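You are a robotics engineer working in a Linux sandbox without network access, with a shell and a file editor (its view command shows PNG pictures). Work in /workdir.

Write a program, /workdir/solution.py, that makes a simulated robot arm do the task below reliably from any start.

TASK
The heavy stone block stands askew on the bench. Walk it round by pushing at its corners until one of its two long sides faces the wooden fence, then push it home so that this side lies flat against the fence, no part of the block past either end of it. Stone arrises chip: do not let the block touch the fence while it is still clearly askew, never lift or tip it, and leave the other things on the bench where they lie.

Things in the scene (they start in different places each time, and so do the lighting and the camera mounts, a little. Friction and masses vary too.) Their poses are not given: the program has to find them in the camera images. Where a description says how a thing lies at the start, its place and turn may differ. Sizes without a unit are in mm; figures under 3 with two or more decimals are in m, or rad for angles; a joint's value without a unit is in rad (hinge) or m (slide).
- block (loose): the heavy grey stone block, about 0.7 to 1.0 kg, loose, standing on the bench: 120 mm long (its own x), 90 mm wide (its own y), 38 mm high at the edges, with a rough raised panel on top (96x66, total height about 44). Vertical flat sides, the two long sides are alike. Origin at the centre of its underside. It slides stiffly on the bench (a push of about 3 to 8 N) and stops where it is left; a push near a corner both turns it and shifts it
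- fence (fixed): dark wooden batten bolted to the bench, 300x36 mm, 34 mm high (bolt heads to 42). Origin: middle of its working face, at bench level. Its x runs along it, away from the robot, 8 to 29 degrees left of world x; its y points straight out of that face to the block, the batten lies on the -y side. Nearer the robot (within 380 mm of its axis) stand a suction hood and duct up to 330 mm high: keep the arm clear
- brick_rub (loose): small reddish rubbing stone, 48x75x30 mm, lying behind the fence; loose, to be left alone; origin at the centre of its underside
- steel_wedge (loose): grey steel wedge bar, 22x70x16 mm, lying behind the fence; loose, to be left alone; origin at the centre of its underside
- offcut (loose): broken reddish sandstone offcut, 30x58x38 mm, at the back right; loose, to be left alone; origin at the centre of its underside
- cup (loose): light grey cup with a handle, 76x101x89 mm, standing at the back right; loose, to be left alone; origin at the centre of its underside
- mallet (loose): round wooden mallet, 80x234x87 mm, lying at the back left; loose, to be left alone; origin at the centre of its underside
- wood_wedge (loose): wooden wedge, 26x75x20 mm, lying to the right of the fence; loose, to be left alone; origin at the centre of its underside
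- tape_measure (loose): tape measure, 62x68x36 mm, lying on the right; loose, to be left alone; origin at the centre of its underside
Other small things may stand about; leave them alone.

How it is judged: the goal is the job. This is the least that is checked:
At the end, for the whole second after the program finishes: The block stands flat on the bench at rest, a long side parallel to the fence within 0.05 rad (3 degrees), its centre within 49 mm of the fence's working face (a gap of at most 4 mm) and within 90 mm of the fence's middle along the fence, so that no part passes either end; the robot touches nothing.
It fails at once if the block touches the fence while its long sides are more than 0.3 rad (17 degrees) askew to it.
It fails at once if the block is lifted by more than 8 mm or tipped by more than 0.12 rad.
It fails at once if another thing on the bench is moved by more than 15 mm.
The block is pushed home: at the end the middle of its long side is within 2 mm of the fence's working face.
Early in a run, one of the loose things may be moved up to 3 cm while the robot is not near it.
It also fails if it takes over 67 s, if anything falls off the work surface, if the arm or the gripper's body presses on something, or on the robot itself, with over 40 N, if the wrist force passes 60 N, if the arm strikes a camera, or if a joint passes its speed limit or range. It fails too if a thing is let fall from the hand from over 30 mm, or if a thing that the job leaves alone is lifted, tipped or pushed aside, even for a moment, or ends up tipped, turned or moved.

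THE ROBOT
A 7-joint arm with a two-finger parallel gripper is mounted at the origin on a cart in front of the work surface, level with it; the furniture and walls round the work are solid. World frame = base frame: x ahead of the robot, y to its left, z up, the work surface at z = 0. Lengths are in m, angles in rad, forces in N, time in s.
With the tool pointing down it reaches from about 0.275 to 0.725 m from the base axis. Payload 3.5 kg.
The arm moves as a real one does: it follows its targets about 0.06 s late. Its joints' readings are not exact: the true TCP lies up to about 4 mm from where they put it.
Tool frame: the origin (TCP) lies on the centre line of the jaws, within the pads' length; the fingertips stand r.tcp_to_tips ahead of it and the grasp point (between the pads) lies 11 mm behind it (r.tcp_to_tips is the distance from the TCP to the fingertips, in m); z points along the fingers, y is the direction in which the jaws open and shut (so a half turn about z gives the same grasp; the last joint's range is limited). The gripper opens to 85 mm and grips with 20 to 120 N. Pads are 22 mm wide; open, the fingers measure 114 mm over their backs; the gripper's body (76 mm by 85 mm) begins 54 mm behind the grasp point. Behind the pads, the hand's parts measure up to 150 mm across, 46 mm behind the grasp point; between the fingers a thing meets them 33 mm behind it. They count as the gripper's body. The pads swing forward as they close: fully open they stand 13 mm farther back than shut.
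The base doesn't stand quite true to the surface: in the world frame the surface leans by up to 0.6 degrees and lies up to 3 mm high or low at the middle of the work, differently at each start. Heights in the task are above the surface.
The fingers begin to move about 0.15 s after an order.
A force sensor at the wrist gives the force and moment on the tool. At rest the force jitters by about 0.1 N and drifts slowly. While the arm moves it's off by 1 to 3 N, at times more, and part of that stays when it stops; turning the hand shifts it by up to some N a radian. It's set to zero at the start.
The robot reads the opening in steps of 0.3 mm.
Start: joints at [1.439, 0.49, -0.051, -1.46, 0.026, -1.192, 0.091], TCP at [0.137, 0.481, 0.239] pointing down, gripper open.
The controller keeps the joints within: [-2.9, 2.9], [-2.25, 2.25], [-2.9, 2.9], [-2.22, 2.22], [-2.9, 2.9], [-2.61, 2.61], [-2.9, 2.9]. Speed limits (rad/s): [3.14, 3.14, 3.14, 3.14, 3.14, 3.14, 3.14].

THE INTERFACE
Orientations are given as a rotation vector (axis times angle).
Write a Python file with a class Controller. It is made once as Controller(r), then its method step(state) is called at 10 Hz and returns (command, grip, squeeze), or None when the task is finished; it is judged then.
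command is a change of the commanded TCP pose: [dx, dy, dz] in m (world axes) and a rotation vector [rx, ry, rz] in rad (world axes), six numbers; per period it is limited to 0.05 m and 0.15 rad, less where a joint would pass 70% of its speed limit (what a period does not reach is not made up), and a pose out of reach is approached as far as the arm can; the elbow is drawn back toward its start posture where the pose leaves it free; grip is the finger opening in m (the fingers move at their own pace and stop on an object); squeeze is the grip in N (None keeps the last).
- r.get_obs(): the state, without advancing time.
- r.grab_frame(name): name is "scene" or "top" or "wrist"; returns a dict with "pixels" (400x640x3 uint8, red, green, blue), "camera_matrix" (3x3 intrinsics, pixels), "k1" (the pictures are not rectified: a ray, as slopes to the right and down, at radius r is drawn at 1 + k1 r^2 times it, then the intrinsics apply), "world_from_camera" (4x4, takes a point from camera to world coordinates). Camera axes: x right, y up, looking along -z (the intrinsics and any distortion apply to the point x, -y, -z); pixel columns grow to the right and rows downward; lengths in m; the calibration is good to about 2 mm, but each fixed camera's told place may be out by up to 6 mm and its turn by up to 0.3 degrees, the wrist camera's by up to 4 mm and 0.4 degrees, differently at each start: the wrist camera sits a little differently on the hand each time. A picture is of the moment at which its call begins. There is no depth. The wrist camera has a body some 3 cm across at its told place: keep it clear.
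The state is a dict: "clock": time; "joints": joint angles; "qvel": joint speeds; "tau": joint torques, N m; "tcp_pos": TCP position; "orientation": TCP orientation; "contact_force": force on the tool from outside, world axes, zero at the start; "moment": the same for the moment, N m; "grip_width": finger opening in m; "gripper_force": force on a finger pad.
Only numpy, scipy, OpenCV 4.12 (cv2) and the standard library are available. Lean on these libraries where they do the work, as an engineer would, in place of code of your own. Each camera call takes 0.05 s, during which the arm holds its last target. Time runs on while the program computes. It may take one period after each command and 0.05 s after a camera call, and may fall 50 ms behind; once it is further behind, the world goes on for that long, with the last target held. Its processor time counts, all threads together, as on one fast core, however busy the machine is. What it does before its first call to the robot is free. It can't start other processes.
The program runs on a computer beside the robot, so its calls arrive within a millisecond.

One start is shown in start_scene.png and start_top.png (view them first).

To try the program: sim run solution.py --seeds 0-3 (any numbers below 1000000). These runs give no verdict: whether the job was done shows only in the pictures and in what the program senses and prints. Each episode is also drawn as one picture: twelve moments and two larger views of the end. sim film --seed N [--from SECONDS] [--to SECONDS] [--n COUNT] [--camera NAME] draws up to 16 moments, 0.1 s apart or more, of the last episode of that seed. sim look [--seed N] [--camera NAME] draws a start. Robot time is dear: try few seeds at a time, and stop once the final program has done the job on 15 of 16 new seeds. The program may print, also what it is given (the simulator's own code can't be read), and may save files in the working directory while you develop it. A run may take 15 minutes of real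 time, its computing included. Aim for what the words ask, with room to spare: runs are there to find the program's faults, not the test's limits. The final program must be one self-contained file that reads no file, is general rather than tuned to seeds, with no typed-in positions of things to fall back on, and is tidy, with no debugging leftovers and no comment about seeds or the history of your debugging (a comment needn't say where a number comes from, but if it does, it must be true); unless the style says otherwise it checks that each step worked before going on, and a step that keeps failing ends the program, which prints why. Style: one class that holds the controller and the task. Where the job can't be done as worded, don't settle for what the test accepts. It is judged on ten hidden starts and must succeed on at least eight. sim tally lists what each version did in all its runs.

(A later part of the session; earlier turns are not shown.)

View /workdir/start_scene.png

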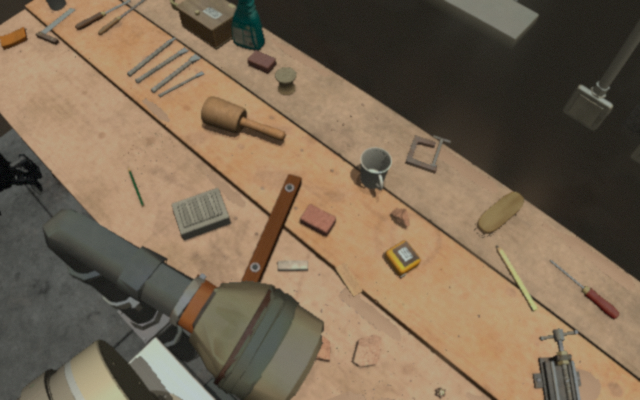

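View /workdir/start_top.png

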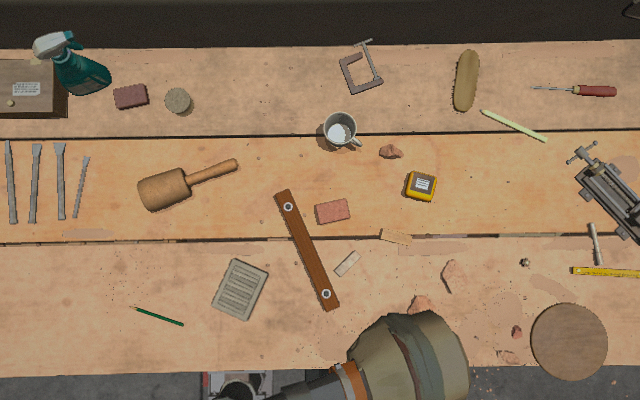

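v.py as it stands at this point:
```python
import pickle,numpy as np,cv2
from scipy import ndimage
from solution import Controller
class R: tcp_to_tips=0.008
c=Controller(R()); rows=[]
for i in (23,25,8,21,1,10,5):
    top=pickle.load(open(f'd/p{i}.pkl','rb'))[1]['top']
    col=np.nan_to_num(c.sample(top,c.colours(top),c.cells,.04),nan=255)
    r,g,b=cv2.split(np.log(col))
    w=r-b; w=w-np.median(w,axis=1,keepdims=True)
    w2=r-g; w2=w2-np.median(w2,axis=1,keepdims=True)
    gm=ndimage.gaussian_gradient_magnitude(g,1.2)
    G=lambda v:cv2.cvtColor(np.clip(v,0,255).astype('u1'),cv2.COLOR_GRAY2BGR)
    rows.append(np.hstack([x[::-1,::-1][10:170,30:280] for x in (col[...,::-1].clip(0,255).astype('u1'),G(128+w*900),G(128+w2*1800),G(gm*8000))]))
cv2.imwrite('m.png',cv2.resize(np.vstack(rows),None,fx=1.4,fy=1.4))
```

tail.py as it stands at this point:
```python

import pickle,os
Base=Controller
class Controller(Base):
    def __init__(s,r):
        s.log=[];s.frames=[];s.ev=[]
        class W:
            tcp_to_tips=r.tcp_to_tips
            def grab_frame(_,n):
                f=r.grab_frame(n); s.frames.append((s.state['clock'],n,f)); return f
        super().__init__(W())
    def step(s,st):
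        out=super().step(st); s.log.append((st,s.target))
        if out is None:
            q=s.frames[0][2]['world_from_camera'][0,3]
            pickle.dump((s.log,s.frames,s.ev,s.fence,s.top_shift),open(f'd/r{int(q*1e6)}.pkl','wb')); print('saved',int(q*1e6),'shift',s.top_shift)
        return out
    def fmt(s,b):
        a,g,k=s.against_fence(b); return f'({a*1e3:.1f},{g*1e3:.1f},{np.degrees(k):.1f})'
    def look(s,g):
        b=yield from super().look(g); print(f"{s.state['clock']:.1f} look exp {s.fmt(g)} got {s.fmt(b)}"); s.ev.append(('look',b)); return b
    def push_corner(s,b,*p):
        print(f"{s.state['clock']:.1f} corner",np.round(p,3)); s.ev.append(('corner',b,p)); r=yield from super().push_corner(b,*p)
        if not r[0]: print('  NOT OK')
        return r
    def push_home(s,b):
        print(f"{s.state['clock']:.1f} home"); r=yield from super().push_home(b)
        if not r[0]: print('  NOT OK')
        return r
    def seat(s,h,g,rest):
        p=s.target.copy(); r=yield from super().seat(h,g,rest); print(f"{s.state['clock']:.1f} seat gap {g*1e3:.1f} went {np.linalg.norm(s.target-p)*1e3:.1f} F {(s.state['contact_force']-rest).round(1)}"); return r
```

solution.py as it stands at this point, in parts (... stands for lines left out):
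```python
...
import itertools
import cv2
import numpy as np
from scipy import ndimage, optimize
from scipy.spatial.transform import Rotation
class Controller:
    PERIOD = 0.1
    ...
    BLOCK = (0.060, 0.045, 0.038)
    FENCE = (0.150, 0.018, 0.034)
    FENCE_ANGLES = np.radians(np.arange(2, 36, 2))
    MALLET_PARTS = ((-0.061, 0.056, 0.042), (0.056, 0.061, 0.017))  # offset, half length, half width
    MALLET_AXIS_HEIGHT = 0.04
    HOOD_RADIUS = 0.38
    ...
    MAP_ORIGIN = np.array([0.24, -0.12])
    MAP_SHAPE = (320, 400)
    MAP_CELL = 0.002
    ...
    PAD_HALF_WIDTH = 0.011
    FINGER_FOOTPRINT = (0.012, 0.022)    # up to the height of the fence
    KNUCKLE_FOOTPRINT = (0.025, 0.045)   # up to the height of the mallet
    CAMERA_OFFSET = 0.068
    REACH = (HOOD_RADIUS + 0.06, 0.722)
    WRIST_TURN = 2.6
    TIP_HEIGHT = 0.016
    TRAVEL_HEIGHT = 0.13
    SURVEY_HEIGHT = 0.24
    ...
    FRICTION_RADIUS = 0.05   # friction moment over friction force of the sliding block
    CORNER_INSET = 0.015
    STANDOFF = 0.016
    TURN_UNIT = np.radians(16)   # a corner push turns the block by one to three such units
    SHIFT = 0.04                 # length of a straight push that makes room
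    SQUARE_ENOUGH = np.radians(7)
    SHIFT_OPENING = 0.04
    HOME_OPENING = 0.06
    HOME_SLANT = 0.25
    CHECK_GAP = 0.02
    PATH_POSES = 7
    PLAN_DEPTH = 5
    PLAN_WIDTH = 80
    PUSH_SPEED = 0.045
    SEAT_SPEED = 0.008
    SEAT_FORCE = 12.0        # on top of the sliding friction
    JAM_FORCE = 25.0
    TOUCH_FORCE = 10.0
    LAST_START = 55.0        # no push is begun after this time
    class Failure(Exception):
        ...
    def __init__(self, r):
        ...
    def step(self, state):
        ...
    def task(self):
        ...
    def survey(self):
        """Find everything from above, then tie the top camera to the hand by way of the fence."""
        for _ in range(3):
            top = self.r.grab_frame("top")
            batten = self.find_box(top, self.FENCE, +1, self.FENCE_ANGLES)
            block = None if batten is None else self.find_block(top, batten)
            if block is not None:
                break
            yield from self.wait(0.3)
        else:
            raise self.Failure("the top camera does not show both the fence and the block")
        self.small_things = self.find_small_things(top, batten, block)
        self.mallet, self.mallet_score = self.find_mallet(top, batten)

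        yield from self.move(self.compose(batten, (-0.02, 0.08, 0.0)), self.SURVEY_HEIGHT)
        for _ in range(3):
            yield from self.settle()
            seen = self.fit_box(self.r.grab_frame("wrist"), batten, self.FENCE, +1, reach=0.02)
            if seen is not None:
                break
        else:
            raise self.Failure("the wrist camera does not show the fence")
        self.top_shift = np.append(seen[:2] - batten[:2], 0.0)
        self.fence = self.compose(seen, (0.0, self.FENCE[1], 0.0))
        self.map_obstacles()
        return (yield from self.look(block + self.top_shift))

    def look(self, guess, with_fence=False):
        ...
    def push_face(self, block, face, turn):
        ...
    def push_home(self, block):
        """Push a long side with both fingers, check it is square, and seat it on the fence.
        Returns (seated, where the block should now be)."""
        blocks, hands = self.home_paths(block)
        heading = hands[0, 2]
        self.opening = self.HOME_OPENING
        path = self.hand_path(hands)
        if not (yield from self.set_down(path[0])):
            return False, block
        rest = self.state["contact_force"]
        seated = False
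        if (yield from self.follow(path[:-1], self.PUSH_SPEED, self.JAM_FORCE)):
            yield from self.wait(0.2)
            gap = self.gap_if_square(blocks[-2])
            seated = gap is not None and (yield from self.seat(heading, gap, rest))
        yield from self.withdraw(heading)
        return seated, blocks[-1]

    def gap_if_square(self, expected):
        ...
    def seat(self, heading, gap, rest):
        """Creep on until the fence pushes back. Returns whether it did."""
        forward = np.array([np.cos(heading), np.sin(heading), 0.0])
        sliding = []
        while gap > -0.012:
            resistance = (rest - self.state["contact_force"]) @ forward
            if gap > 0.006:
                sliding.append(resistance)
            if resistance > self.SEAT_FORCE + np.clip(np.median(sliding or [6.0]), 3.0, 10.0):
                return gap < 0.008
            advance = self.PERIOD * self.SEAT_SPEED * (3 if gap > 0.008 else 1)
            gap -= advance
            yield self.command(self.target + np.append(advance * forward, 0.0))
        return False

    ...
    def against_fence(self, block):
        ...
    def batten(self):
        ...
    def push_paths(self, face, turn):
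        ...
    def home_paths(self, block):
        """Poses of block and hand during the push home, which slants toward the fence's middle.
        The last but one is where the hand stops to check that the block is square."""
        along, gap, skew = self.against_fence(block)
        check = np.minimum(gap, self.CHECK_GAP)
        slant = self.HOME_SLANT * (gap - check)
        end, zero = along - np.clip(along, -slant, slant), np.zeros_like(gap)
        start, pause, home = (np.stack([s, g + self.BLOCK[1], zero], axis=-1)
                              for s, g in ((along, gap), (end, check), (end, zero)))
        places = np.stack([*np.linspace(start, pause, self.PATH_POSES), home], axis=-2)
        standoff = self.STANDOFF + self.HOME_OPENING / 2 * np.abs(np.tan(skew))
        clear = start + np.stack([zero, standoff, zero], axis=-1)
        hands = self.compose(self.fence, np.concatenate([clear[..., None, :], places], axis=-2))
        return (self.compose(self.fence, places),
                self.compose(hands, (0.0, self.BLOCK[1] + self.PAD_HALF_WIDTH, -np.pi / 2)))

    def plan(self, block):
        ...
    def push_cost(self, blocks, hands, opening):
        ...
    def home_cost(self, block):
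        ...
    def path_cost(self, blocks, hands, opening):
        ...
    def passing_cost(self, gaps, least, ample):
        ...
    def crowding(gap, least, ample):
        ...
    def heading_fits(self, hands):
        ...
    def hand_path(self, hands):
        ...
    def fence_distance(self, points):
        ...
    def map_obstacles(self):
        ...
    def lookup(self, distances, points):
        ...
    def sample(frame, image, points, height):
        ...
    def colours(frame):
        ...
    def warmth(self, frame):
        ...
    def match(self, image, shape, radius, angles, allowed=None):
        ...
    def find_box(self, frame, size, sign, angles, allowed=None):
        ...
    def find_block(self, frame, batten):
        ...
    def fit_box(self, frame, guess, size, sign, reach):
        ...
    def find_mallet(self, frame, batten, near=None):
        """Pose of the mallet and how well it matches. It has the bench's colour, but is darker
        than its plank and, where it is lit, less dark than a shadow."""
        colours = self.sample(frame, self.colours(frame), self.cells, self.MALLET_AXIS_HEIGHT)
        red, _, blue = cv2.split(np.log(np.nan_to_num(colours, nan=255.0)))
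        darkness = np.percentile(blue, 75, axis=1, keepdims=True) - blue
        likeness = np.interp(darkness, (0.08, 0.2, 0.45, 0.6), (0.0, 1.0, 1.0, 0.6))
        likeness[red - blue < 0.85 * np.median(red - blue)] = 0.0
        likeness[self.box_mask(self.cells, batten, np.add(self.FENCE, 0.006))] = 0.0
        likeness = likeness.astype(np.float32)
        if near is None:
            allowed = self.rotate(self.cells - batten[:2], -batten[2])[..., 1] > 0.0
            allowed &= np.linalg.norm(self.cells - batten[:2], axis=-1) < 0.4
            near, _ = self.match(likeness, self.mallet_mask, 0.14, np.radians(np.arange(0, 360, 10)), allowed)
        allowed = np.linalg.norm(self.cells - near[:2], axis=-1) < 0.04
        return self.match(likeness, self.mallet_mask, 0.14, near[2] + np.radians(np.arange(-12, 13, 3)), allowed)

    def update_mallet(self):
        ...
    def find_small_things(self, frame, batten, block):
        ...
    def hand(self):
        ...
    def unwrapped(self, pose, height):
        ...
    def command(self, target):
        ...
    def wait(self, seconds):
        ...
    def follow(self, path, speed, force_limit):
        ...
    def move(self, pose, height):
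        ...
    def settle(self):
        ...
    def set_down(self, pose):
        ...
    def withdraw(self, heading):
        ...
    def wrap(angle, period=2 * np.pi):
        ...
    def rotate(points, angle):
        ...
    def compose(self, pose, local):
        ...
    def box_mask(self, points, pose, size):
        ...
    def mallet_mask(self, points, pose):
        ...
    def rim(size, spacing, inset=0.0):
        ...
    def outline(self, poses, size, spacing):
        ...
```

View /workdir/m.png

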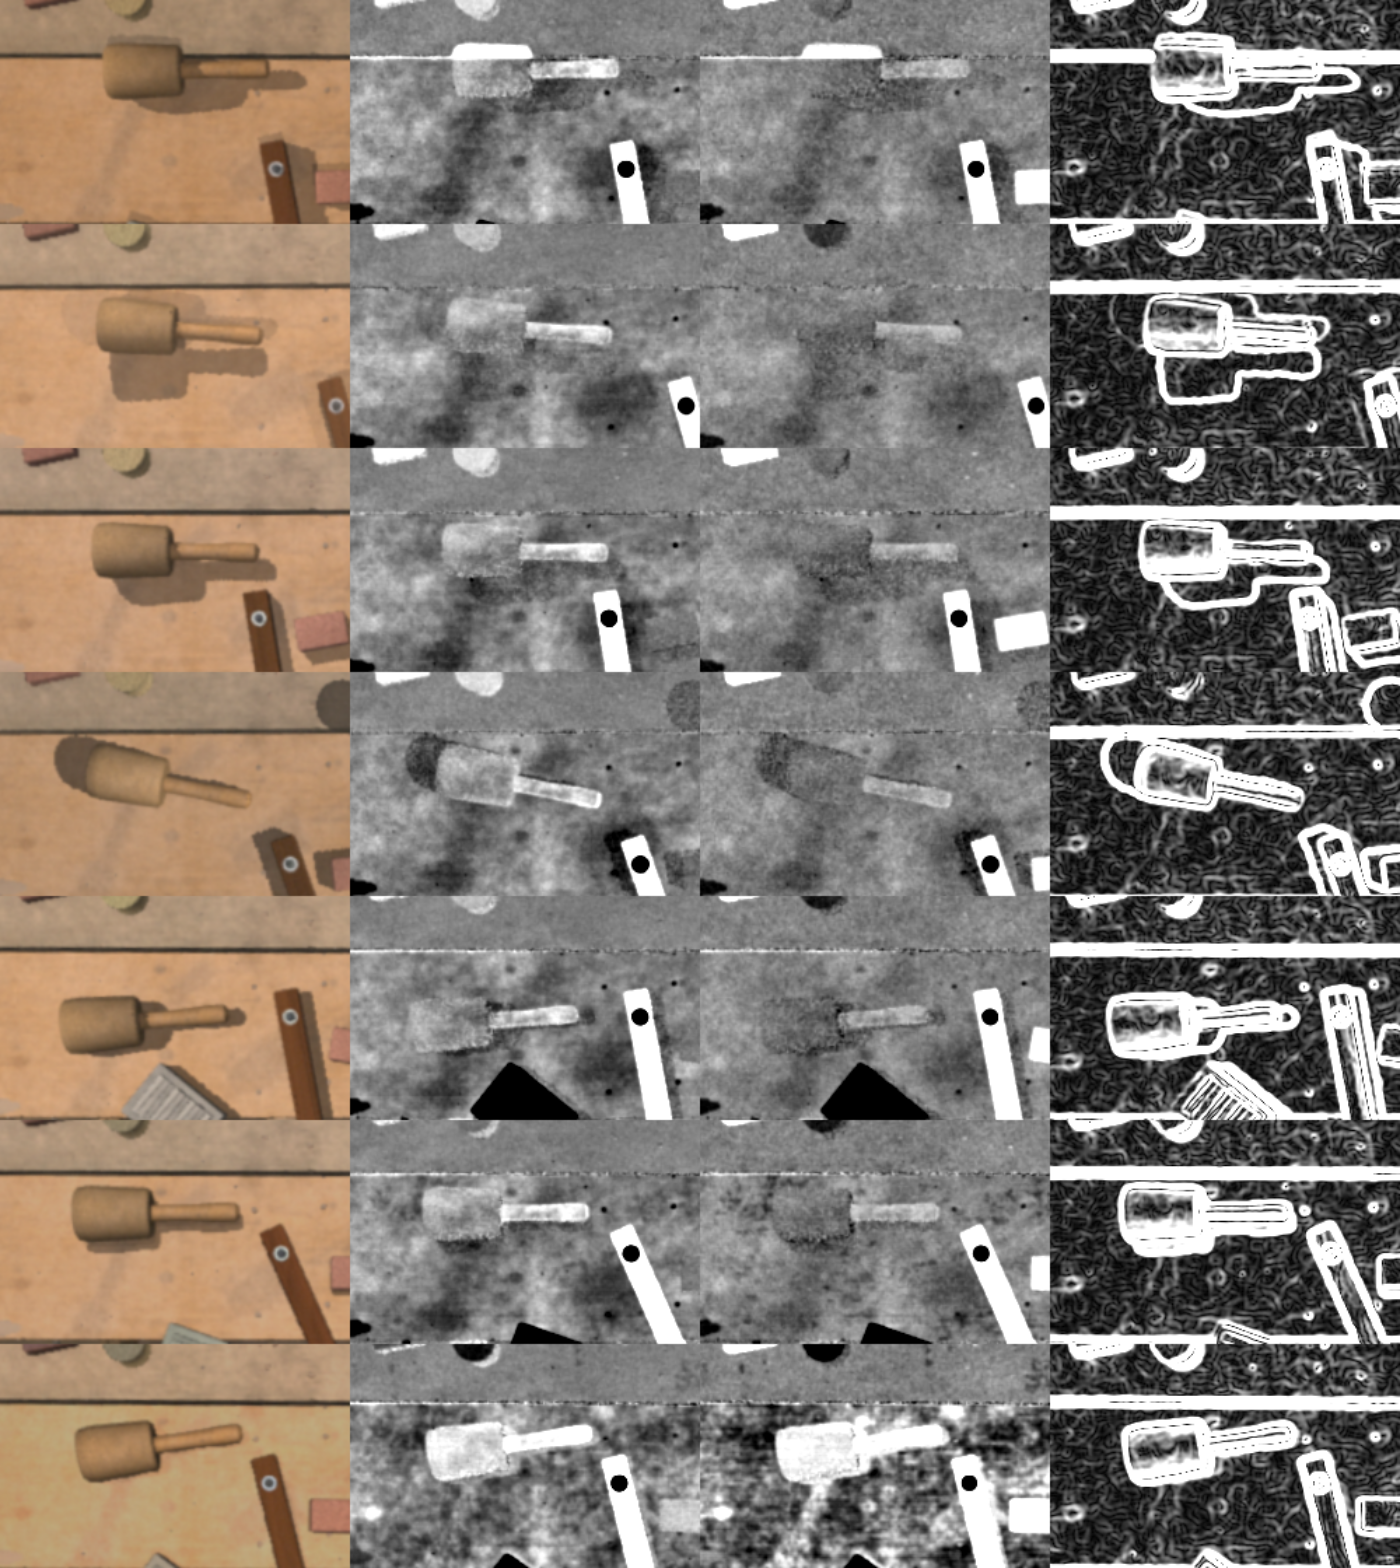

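```bash
cd /workdir; cat > ed.py <<'E'
s=open('solution.py').read()
def between(a,b,new):
    global s
    i=s.index(a); j=s.index(b,i); s=s[:i]+new+s[j:]
def rep(a,b):
    global s
    assert s.count(a)==1,(a,s.count(a)); s=s.replace(a,b)
def save(): open('solution.py','w').write(s)
E
python3 - <<'E'
from ed import *
between('        """Pose of the mallet and how','        likeness[self.box_mask','''        """Pose of the mallet and how well it matches. It is darker than its plank and, unlike
        a shadow, also a little warmer."""
        colours = self.sample(frame, self.colours(frame), self.cells, self.MALLET_AXIS_HEIGHT)
        red, _, blue = cv2.split(np.log(np.nan_to_num(colours, nan=255.0)))
        darker = np.percentile(blue, 75, axis=1, keepdims=True) - blue
        warmer = red - blue - np.median(red - blue, axis=1, keepdims=True)
        likeness = np.interp(darker, (0.08, 0.2), (0.0, 1.0)) * np.interp(warmer, (-0.03, 0.06), (0.0, 1.0))
''')
rep('''        self.mallet, self.mallet_score = self.find_mallet(top, batten)
''','''        self.mallet, self.mallet_score = self.find_mallet(top, batten)
        if self.mallet_score < 0.25:
            raise self.Failure("cannot make out the mallet, so cannot keep clear of it")
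''')
save()
E
OMP_NUM_THREADS=1 python3 off.py | grep pkl | awk -F']' '{print $1,$4,$5}' | cut -c1-9,35-
```

View /workdir/m.png

```text
d/p0.pkl [0.72 0.4  4.64  0.58 0.12 0.12
d/p1.pkl  [0.68 0.42 4.78  0.53 0.11 0.12
d/p10.pkl  [0.72 0.4  4.71  0.61 0.11 0.12
d/p11.pkl  [0.71 0.38 4.66  0.8 0.12 0.12
d/p12.pkl  [0.75 0.44 4.83  0.6 0.11 0.12
d/p13.pkl  [0.69 0.41 5.01  0.57 0.11 0.12
d/p14.pkl  [0.73 0.37 4.76  0.55 0.11 0.12
d/p15.pkl  [0.72 0.4  4.76  0.78 0.11 0.12
d/p16.pkl  [0.69 0.39 4.76  0.48 0.11 0.12
d/p17.pkl  [0.71 0.4  4.89  0.55 0.11 0.12
d/p18.pkl  [0.69 0.35 4.66  0.66 0.11 0.12
d/p19.pkl  [0.75 0.37 5.11  0.54 0.12 0.12
d/p2.pkl  [0.7  0.39 4.76  0.55 0.11 0.12
d/p20.pkl  [0.68 0.4  5.06  0.52 0.11 0.11
d/p21.pkl  [0.7  0.38 4.54  0.54 0.1 0.12
d/p22.pkl  [0.71 0.38 4.71  0.78 0.1 0.11
d/p23.pkl  [0.76 0.35 4.71  0.6 0.11 0.12
d/p24.pkl  [0.7  0.4  4.54  0.75 0.1 0.11
d/p25.pkl  [0.71 0.36 4.64  0.48 0.1 0.11
d/p26.pkl  [0.72 0.38 4.59  0.6 0.11 0.12
d/p27.pkl  [0.71 0.4  4.76  0.57 0.11 0.12
d/p3.pkl  [0.69 0.38 5.06  0.55 0.11 0.12
d/p4.pkl  [0.68 0.36 5.13  0.84 0.11 0.12
d/p5.pkl  [0.71 0.39 4.83  0.83 0.12 0.12
d/p6.pkl  [0.71 0.43 5.17  0.71 0.12 0.12
d/p7.pkl  [0.75 0.39 4.94  0.61 0.12 0.12
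d/p8.pkl  [0.71 0.37 4.71  0.57 0.12 0.12
d/p9.pkl  [0.71 0.41 4.71  0.55 0.12 0.12
```

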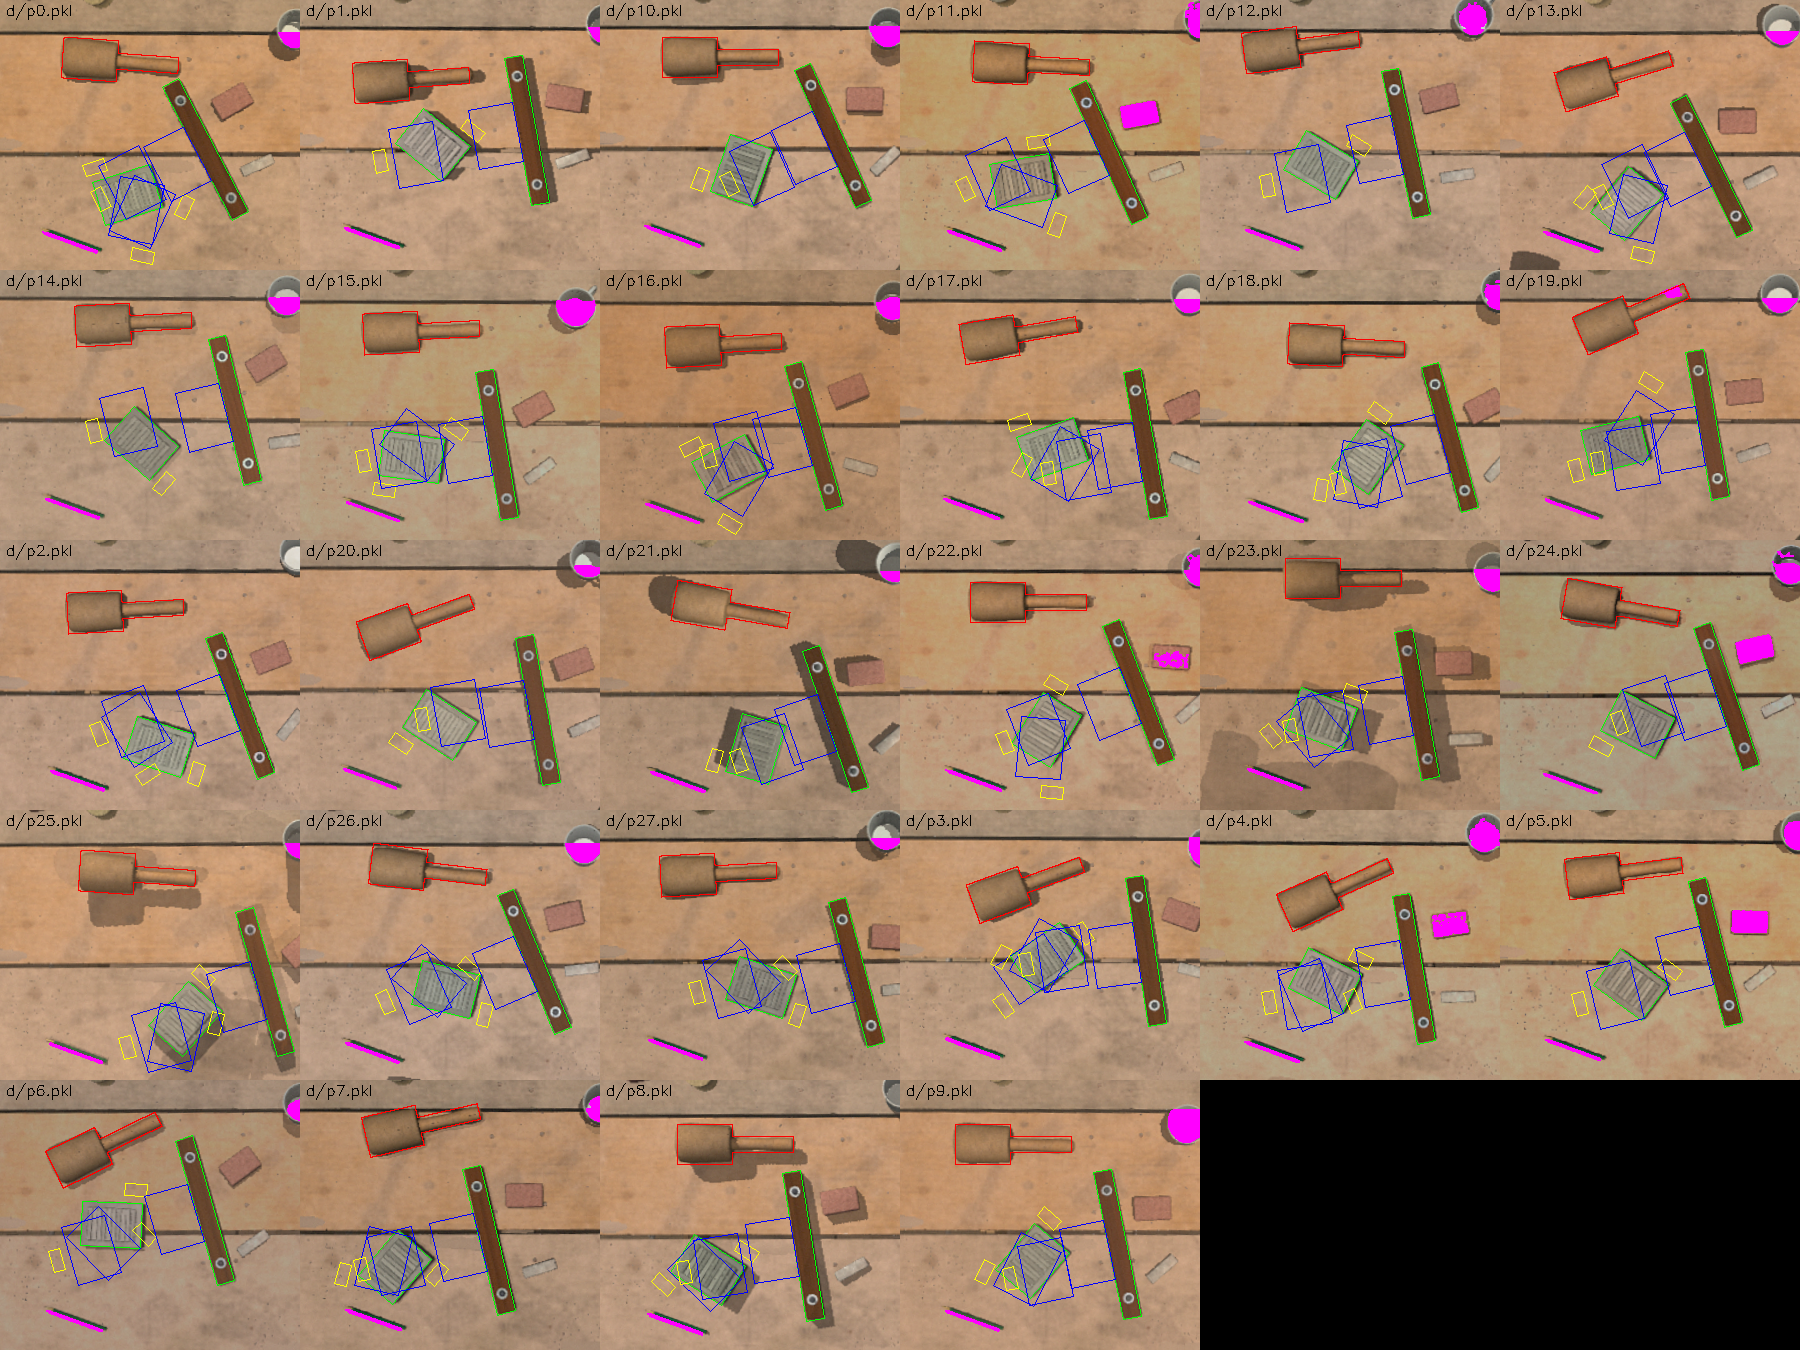

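```bash
cd /workdir; python3 - <<'E'
t=open('tail.py').read()
t=t.replace("def look(s,g):","def look(s,g,**k):").replace("super().look(g)","super().look(g,**k)").replace("push_corner","push_face")
t+='''    def update_mallet(s):
        m=s.mallet.copy(); super().update_mallet()
        if (m!=s.mallet).any(): print('  mallet moved',(s.mallet-m).round(3))
    def gap_if_square(s,e):
        f=s.r.grab_frame('top'); b=s.fit_box(f,e-s.top_shift,s.BLOCK,-1,.014); print('  check',None if b is None else s.fmt(b+s.top_shift)); return super().gap_if_square(e)
'''
open('tail.py','w').write(t)
E
cat solution.py tail.py > dev.py; sim run dev.py --seeds 0,2,6,25
```

```text
seed 0: ran (28.38 s, 0.23 s of it while the program computed)
  peaks (forces smoothed over 0.04 s; joint_speed as a share of its limit): {'wrist_N': 18.38, 'joint_speed': 0.41}
  printed:
    3.7 look exp (16.9,133.4,-64.7) got (9.9,132.0,-64.4)
    3.7 corner [2.   0.45]
    10.4 look exp (33.0,102.9,-38.6) got (33.4,105.3,-37.1)
    10.4 corner [1.    0.648]
    18.2 look exp (22.2,71.8,0.0) got (25.9,71.6,2.7)
    18.2 home
      check (15.8,19.0,-0.1)
    25.1 seat gap 18.9 went 24.8 F [-2.1 17.1  5.9]
    27.0 look exp (17.6,2.1,-0.1) got (16.0,0.6,-0.0)
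    Block home: gap 0.6 mm, skew -0.0 deg, 16 mm from the fence's middle
    saved 542430 shift [-0.00051557 -0.00205968  0.        ]
seed 2: ran (23.58 s, 0.23 s of it while the program computed)
  peaks (forces smoothed over 0.04 s; joint_speed as a share of its limit): {'wrist_N': 15.97, 'joint_speed': 0.31}
  printed:
    3.7 look exp (5.0,127.8,40.8) got (3.3,126.6,40.5)
    3.7 corner [ 1.    -0.707]
    11.0 look exp (-10.1,162.7,0.0) got (-6.5,163.5,-1.7)
    11.0 home
      check (1.3,17.7,0.0)
    20.0 seat gap 17.7 went 24.0 F [-3.8 14.9  3.8]
    22.2 look exp (0.5,-3.9,-0.0) got (1.4,-1.2,-0.1)
    Block home: gap -1.2 mm, skew -0.1 deg, 1 mm from the fence's middle
    saved 525829 shift [-0.0066291  -0.00480531  0.        ]
seed 6: ran (30.28 s, 0.23 s of it while the program computed)
  peaks (forces smoothed over 0.04 s; joint_speed as a share of its limit): {'wrist_N': 16.11, 'joint_speed': 0.34}
  printed:
    3.6 look exp (24.9,124.2,70.9) got (21.2,124.3,70.8)
    3.6 corner [ 1.    -0.741]
    11.3 look exp (-9.4,150.4,28.3) got (-5.6,149.4,26.8)
    11.3 corner [ 1.    -0.468]
    17.9 look exp (-11.6,174.4,-0.0) got (-10.6,174.5,-1.6)
    17.9 home
      check (6.4,18.5,0.5)
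    27.2 seat gap 18.4 went 24.0 F [-3.  14.8  3.9]
    28.9 look exp (5.9,-2.0,0.2) got (6.9,0.7,0.2)
    Block home: gap 0.7 mm, skew 0.2 deg, 7 mm from the fence's middle
    saved 536147 shift [ 0.00362007 -0.0010627   0.        ]
seed 25: ran (31.34 s, 0.29 s of it while the program computed)
  peaks (forces smoothed over 0.04 s; joint_speed as a share of its limit): {'wrist_N': 17.61, 'joint_speed': 0.33}
  printed:
    4.1 look exp (-25.4,110.6,-58.2) got (-24.2,110.4,-58.2)
    4.1 corner [0.    0.508]
    11.2 look exp (-54.5,139.3,-29.1) got (-54.2,139.3,-27.1)
    11.2 corner [3.    0.474]
    18.4 look exp (-48.1,164.7,0.0) got (-46.9,163.2,1.8)
    18.4 home
      check (-16.9,21.7,0.2)
    27.7 seat gap 21.8 went 27.2 F [-6.2 15.4  3.4]
    29.9 look exp (-14.1,1.9,0.1) got (-15.5,-0.9,-0.0)
    Block home: gap -0.9 mm, skew -0.0 deg, -15 mm from the fence's middle
    saved 534430 shift [0.00156564 0.00349824 0.        ]
seed 0 drawn, picture: /workdir/pics/film_33_0.png
seed 2 drawn, picture: /workdir/pics/film_33_2.png
seed 6 drawn, picture: /workdir/pics/film_33_6.png
seed 25 drawn, picture: /workdir/pics/film_33_25.png
4 run
```

```bash
cd /workdir; cat > v.py <<'E'
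import pickle,numpy as np,cv2,glob
from solution import Controller
class R: tcp_to_tips=0.008
rows=[]
for fn in sorted(glob.glob('d/r*.pkl')):
    log,fr,ev,fence,sh=pickle.load(open(fn,'rb'))
    w=[f for f in fr if f[1]=='wrist']; t=[f for f in fr if f[1]=='top']
    rows.append(np.hstack([cv2.resize(f[2]['pixels'][...,::-1],(400,250)) for f in (w[0],w[1],w[2],t[-1],w[-1])]))
cv2.imwrite('m.png',np.vstack(rows))
for st,tg in log:
    if st['tcp_pos'][2]<.03 and (st['clock']<10.5 or st['clock']>25): print(round(st['clock'],1),((tg[:2]-st['tcp_pos'][:2])*1e3).round(1),(st['tcp_pos']*1e3).round(1),st['contact_force'].round(1),round(st['grip_width'],4))
E
python3 v.py
```

View /workdir/m.png

View /workdir/pics/film_33_6.png

```text
6.6 [-1.   0.5] [462.7 392.9  27.6] [ 0.5 -3.  -0.3] 0.0
6.7 [-0.8  0.7] [462.4 392.7  24.2] [ 0.6 -3.1 -0.4] 0.0
6.8 [-0.4 -0.3] [462.8 392.8  23.6] [ 0.8 -2.8  0.4] 0.0
6.9 [ 1.9 -2.5] [462.3 392.2  22.6] [ 0.4 -2.7 -0. ] 0.0
7.0 [ 3.2 -5.1] [463.6 391.1  23.3] [ 0.8 -3.1  0. ] 0.0
7.1 [ 2.9 -5.4] [466.4 387.7  23.9] [ 0.2 -2.5  0.7] 0.0
7.2 [ 1.6 -5.2] [469.3 383.5  24.2] [ 0.8 -2.2 -0.3] 0.0
7.3 [-0.2 -6.1] [471.4 380.   24.1] [-1.8 -0.8  3.1] 0.0
7.4 [-0.4 -7.5] [472.1 376.9  24.2] [-0.8  0.  -0.2] 0.0
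7.5 [ 0.1 -6.8] [472.3 371.8  24.1] [-0.5 -0.8  0.5] 0.0
7.6 [ 0.4 -6.7] [472.7 367.2  24.2] [-1.2 -0.9 -1. ] 0.0
7.7 [ 0.6 -6.6] [473.5 362.8  24.2] [-0.6 -0.6 -1.3] 0.0
7.8 [ 0.9 -6.5] [474.2 358.3  24.2] [-0.3 -1.  -1.5] 0.0
7.9 [ 1.1 -6.3] [475.3 353.9  24.2] [-0.5 -0.3 -1.3] 0.0
8.0 [ 1.3 -6.2] [476.4 349.5  24.2] [-0.5 -1.9 -2.1] 0.0
8.1 [ 1.6 -6.1] [477.7 345.1  24.2] [-0.8 -1.8 -2. ] 0.0
8.2 [ 1.8 -6. ] [479.1 340.9  24.2] [-0.6 -1.5 -1.3] 0.0
8.3 [ 1.9 -5.9] [480.7 336.6  24.2] [-0.3 -2.8 -1.3] 0.0
8.4 [ 2.2 -5.7] [482.4 332.5  24.2] [-1.1 -2.2 -1.9] 0.0
8.5 [ 1.9 -4.6] [484.2 328.3  24.3] [-0.5 -1.  -2.3] 0.0
8.6 [ 0.4 -1.7] [486.2 324.4  24.3] [-0.1 -2.9 -2.5] 0.0
8.7 [-2.1  1.4] [487.5 322.   24.4] [ 0.4 -2.  -1.5] 0.0
8.8 [-5.5  3.3] [487.8 321.9  24.4] [ 0.5 -2.4 -0.6] -0.0
8.9 [-8.   3.9] [487.  323.1  24.5] [ 1.  -2.7  0.2] 0.0
9.0 [-4.4  1.8] [482.3 325.9  24.3] [ 0.9 -2.8  0.9] 0.0
9.1 [-1.3 -0. ] [479.2 327.7  24.4] [ 1.  -2.2  0.2] 0.0
9.2 [-0.6  0. ] [478.4 327.7  25.3] [ 1.1 -2.  -1.3] 0.0
25.0 [-0.5 -5.5] [551.9 265.   24.4] [-2.7 15.4  5.5] 0.06
25.1 [-0.7 -4.3] [552.  264.9  24.4] [-3.1 17.   5.7] 0.06
25.2 [-1.3 -0.6] [551.9 265.   24.4] [-2.8 17.2  5.8] 0.06
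25.3 [-1.9  3.1] [551.9 265.   24.5] [-0.7 12.4  2.6] 0.06
25.4 [-1.6  4.3] [551.5 265.   24.7] [ 0.8  2.7 -1. ] 0.06
25.5 [-1.   3.3] [550.8 266.   24.7] [-0.8 -0.1 -0. ] 0.06
25.6 [-0.3  2.3] [550.2 267.   25.1] [-0.8 -0.  -0.5] 0.06
```

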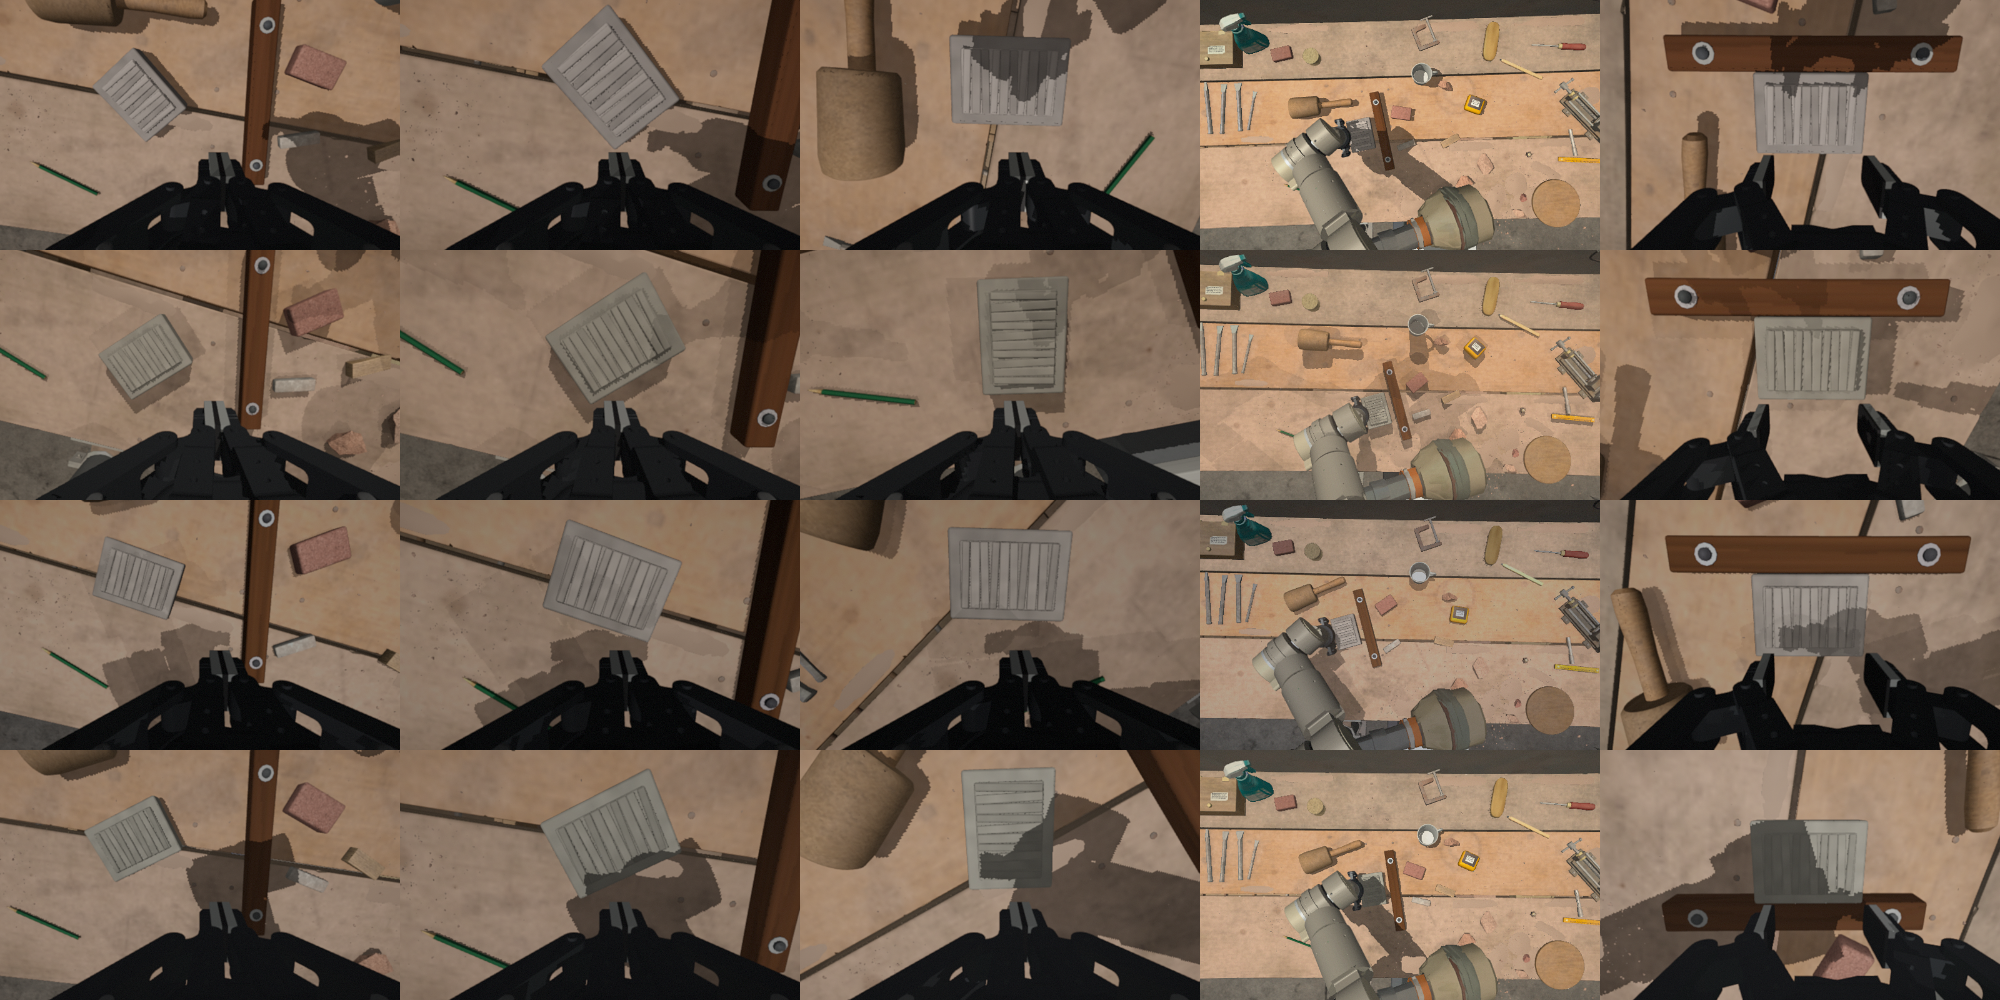

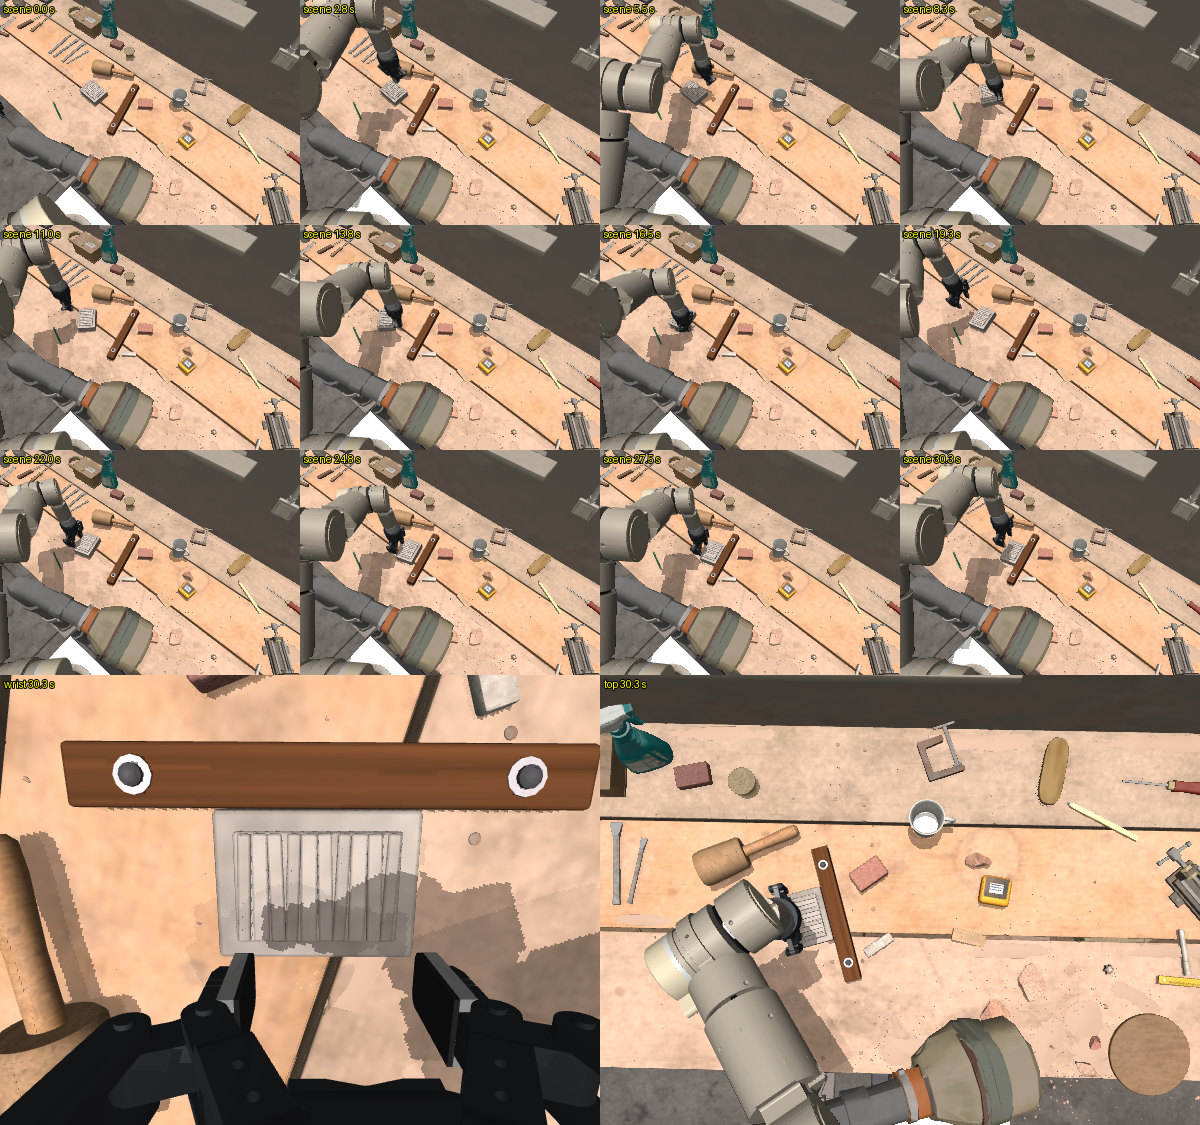

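```bash
cd /workdir; python3 - <<'E'
from ed import *
rep('''            gap = self.gap_if_square(blocks[-2])
''','''            # A block that was already this near has just been seen square by the wrist camera.
            near = self.against_fence(block)[1] < self.CHECK_GAP + 0.008
            gap = self.CHECK_GAP if near else self.gap_if_square(blocks[-2])
''')
rep('''        check = np.minimum(gap, self.CHECK_GAP)
        slant = self.HOME_SLANT * (gap - check)
        end, zero = along - np.clip(along, -slant, slant), np.zeros_like(gap)
''','''        gap, zero = np.maximum(gap, self.CHECK_GAP), np.zeros_like(gap)
        slant = self.HOME_SLANT * (gap - self.CHECK_GAP)
        end = along - np.clip(along, -slant, slant)
''')
rep("(end, check), (end, zero))","(end, zero + self.CHECK_GAP), (end, zero))")
rep("while gap > -0.012","while gap > -0.016")
save()
E
cat > mc.py <<'E'
import pickle,time,glob,numpy as np,collections
from solution import Controller
class R: tcp_to_tips=0.008
rng=np.random.default_rng(0); N=collections.Counter(); tm=0
for fn in sorted(glob.glob('d/p*.pkl')):
    st,f=pickle.load(open(fn,'rb')); top=f['top']
    c=Controller(R()); c.state=st; c.target=c.hand()
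    bat=c.find_box(top,c.FENCE,1,c.FENCE_ANGLES); b0=c.find_block(top,bat)
    c.small_things=c.find_small_things(top,bat,b0); m0,_=c.find_mallet(top,bat)
    c.top_shift=np.zeros(3); c.fence=c.compose(bat,(0,.018,0))
    for k in range(16):
        a=rng.uniform(0,7); d=np.array([np.cos(a),np.sin(a),0])*.03
        b=b0+(d if k%4 else 0); c.mallet=m0+(0 if k%4 else d); c.map_obstacles()
        if c.lookup(c.thing_distance,c.outline(b,c.BLOCK,.125)).min()<.003: continue
        seq=[];bs=b
        for n in range(8):
            t=time.process_time()
            try: p=c.plan(b)
            except c.Failure: n='fail'; break
            tm=max(tm,time.process_time()-t)
            if p is None: break
            seq.append((p[0],round(np.degrees(p[1]))))
            b=c.compose(b,c.push_paths(*p)[0][-1])+rng.normal(size=3)*(.003,.003,.035)+(0,0,np.sign(p[1])*.03)
        N[n]+=1
        if n=='fail' or n>3: print(fn,k%4,n,round(np.hypot(*bs[:2]),3),np.round(c.against_fence(bs),3),seq,np.round(c.against_fence(b),3))
print(N,tm)
E
OMP_NUM_THREADS=1 python3 mc.py
```

```text
d/p1.pkl 0 fail 0.664 [0.006 0.128 0.707] [(1, -27), (1, -14)] [ 0.001  0.166 -0.113]
d/p1.pkl 2 fail 0.693 [0.036 0.131 0.707] [] [0.036 0.131 0.707]
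d/p1.pkl 1 fail 0.694 [0.035 0.135 0.707] [] [0.035 0.135 0.707]
d/p1.pkl 2 fail 0.692 [0.036 0.128 0.707] [] [0.036 0.128 0.707]
d/p1.pkl 1 fail 0.691 [0.036 0.125 0.707] [] [0.036 0.125 0.707]
d/p25.pkl 2 fail 0.479 [-0.052  0.125 -1.016] [(1, 29)] [-0.079  0.11  -0.466]
d/p3.pkl 2 fail 0.672 [ 0.044  0.145 -1.124] [] [ 0.044  0.145 -1.124]
d/p3.pkl 3 fail 0.671 [ 0.046  0.138 -1.124] [] [ 0.046  0.138 -1.124]
d/p3.pkl 0 4 0.642 [ 0.016  0.133 -1.124] [(0, -13), (2, 0), (2, 31), (1, 44)] [ 0.027  0.043 -0.024]
d/p3.pkl 0 4 0.642 [ 0.016  0.133 -1.124] [(0, 0), (2, 16), (1, 24), (1, 23)] [-0.009  0.1    0.001]
d/p6.pkl 1 fail 0.717 [0.047 0.144 1.239] [] [0.047 0.144 1.239]
d/p6.pkl 3 fail 0.717 [0.055 0.126 1.239] [] [0.055 0.126 1.239]
d/p6.pkl 0 fail 0.689 [0.025 0.124 1.239] [] [0.025 0.124 1.239]
d/p6.pkl 3 4 0.689 [0.035 0.096 1.239] [(3, -14), (1, -41), (3, 0), (1, -20)] [ 0.03   0.103 -0.003]
d/p6.pkl 0 fail 0.689 [0.025 0.124 1.239] [] [0.025 0.124 1.239]
d/p6.pkl 1 fail 0.719 [0.054 0.132 1.239] [] [0.054 0.132 1.239]
d/p6.pkl 2 fail 0.718 [0.054 0.127 1.239] [] [0.054 0.127 1.239]
d/p6.pkl 3 fail 0.717 [0.047 0.144 1.239] [] [0.047 0.144 1.239]
d/p7.pkl 1 4 0.636 [-0.032  0.151 -0.949] [(1, 14), (1, 0), (1, 0), (2, 39)] [-0.036  0.056  0.069]
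d/p7.pkl 2 fail 0.671 [ 0.02   0.13  -0.949] [(2, 27)] [ 0.052  0.11  -0.465]
d/p7.pkl 3 fail 0.655 [-0.017  0.161 -0.949] [] [-0.017  0.161 -0.949]
d/p7.pkl 1 4 0.616 [-0.037  0.121 -0.949] [(3, 27), (1, 0), (1, 0), (2, 31)] [-0.022  0.051  0.009]
d/p7.pkl 2 fail 0.672 [ 0.021  0.133 -0.949] [(2, 27)] [ 0.051  0.108 -0.474]
d/p7.pkl 3 fail 0.675 [ 0.019  0.142 -0.949] [] [ 0.019  0.142 -0.949]
Counter({2: 283, 1: 120, 3: 21, 'fail': 19, 4: 5}) 0.158311211
```

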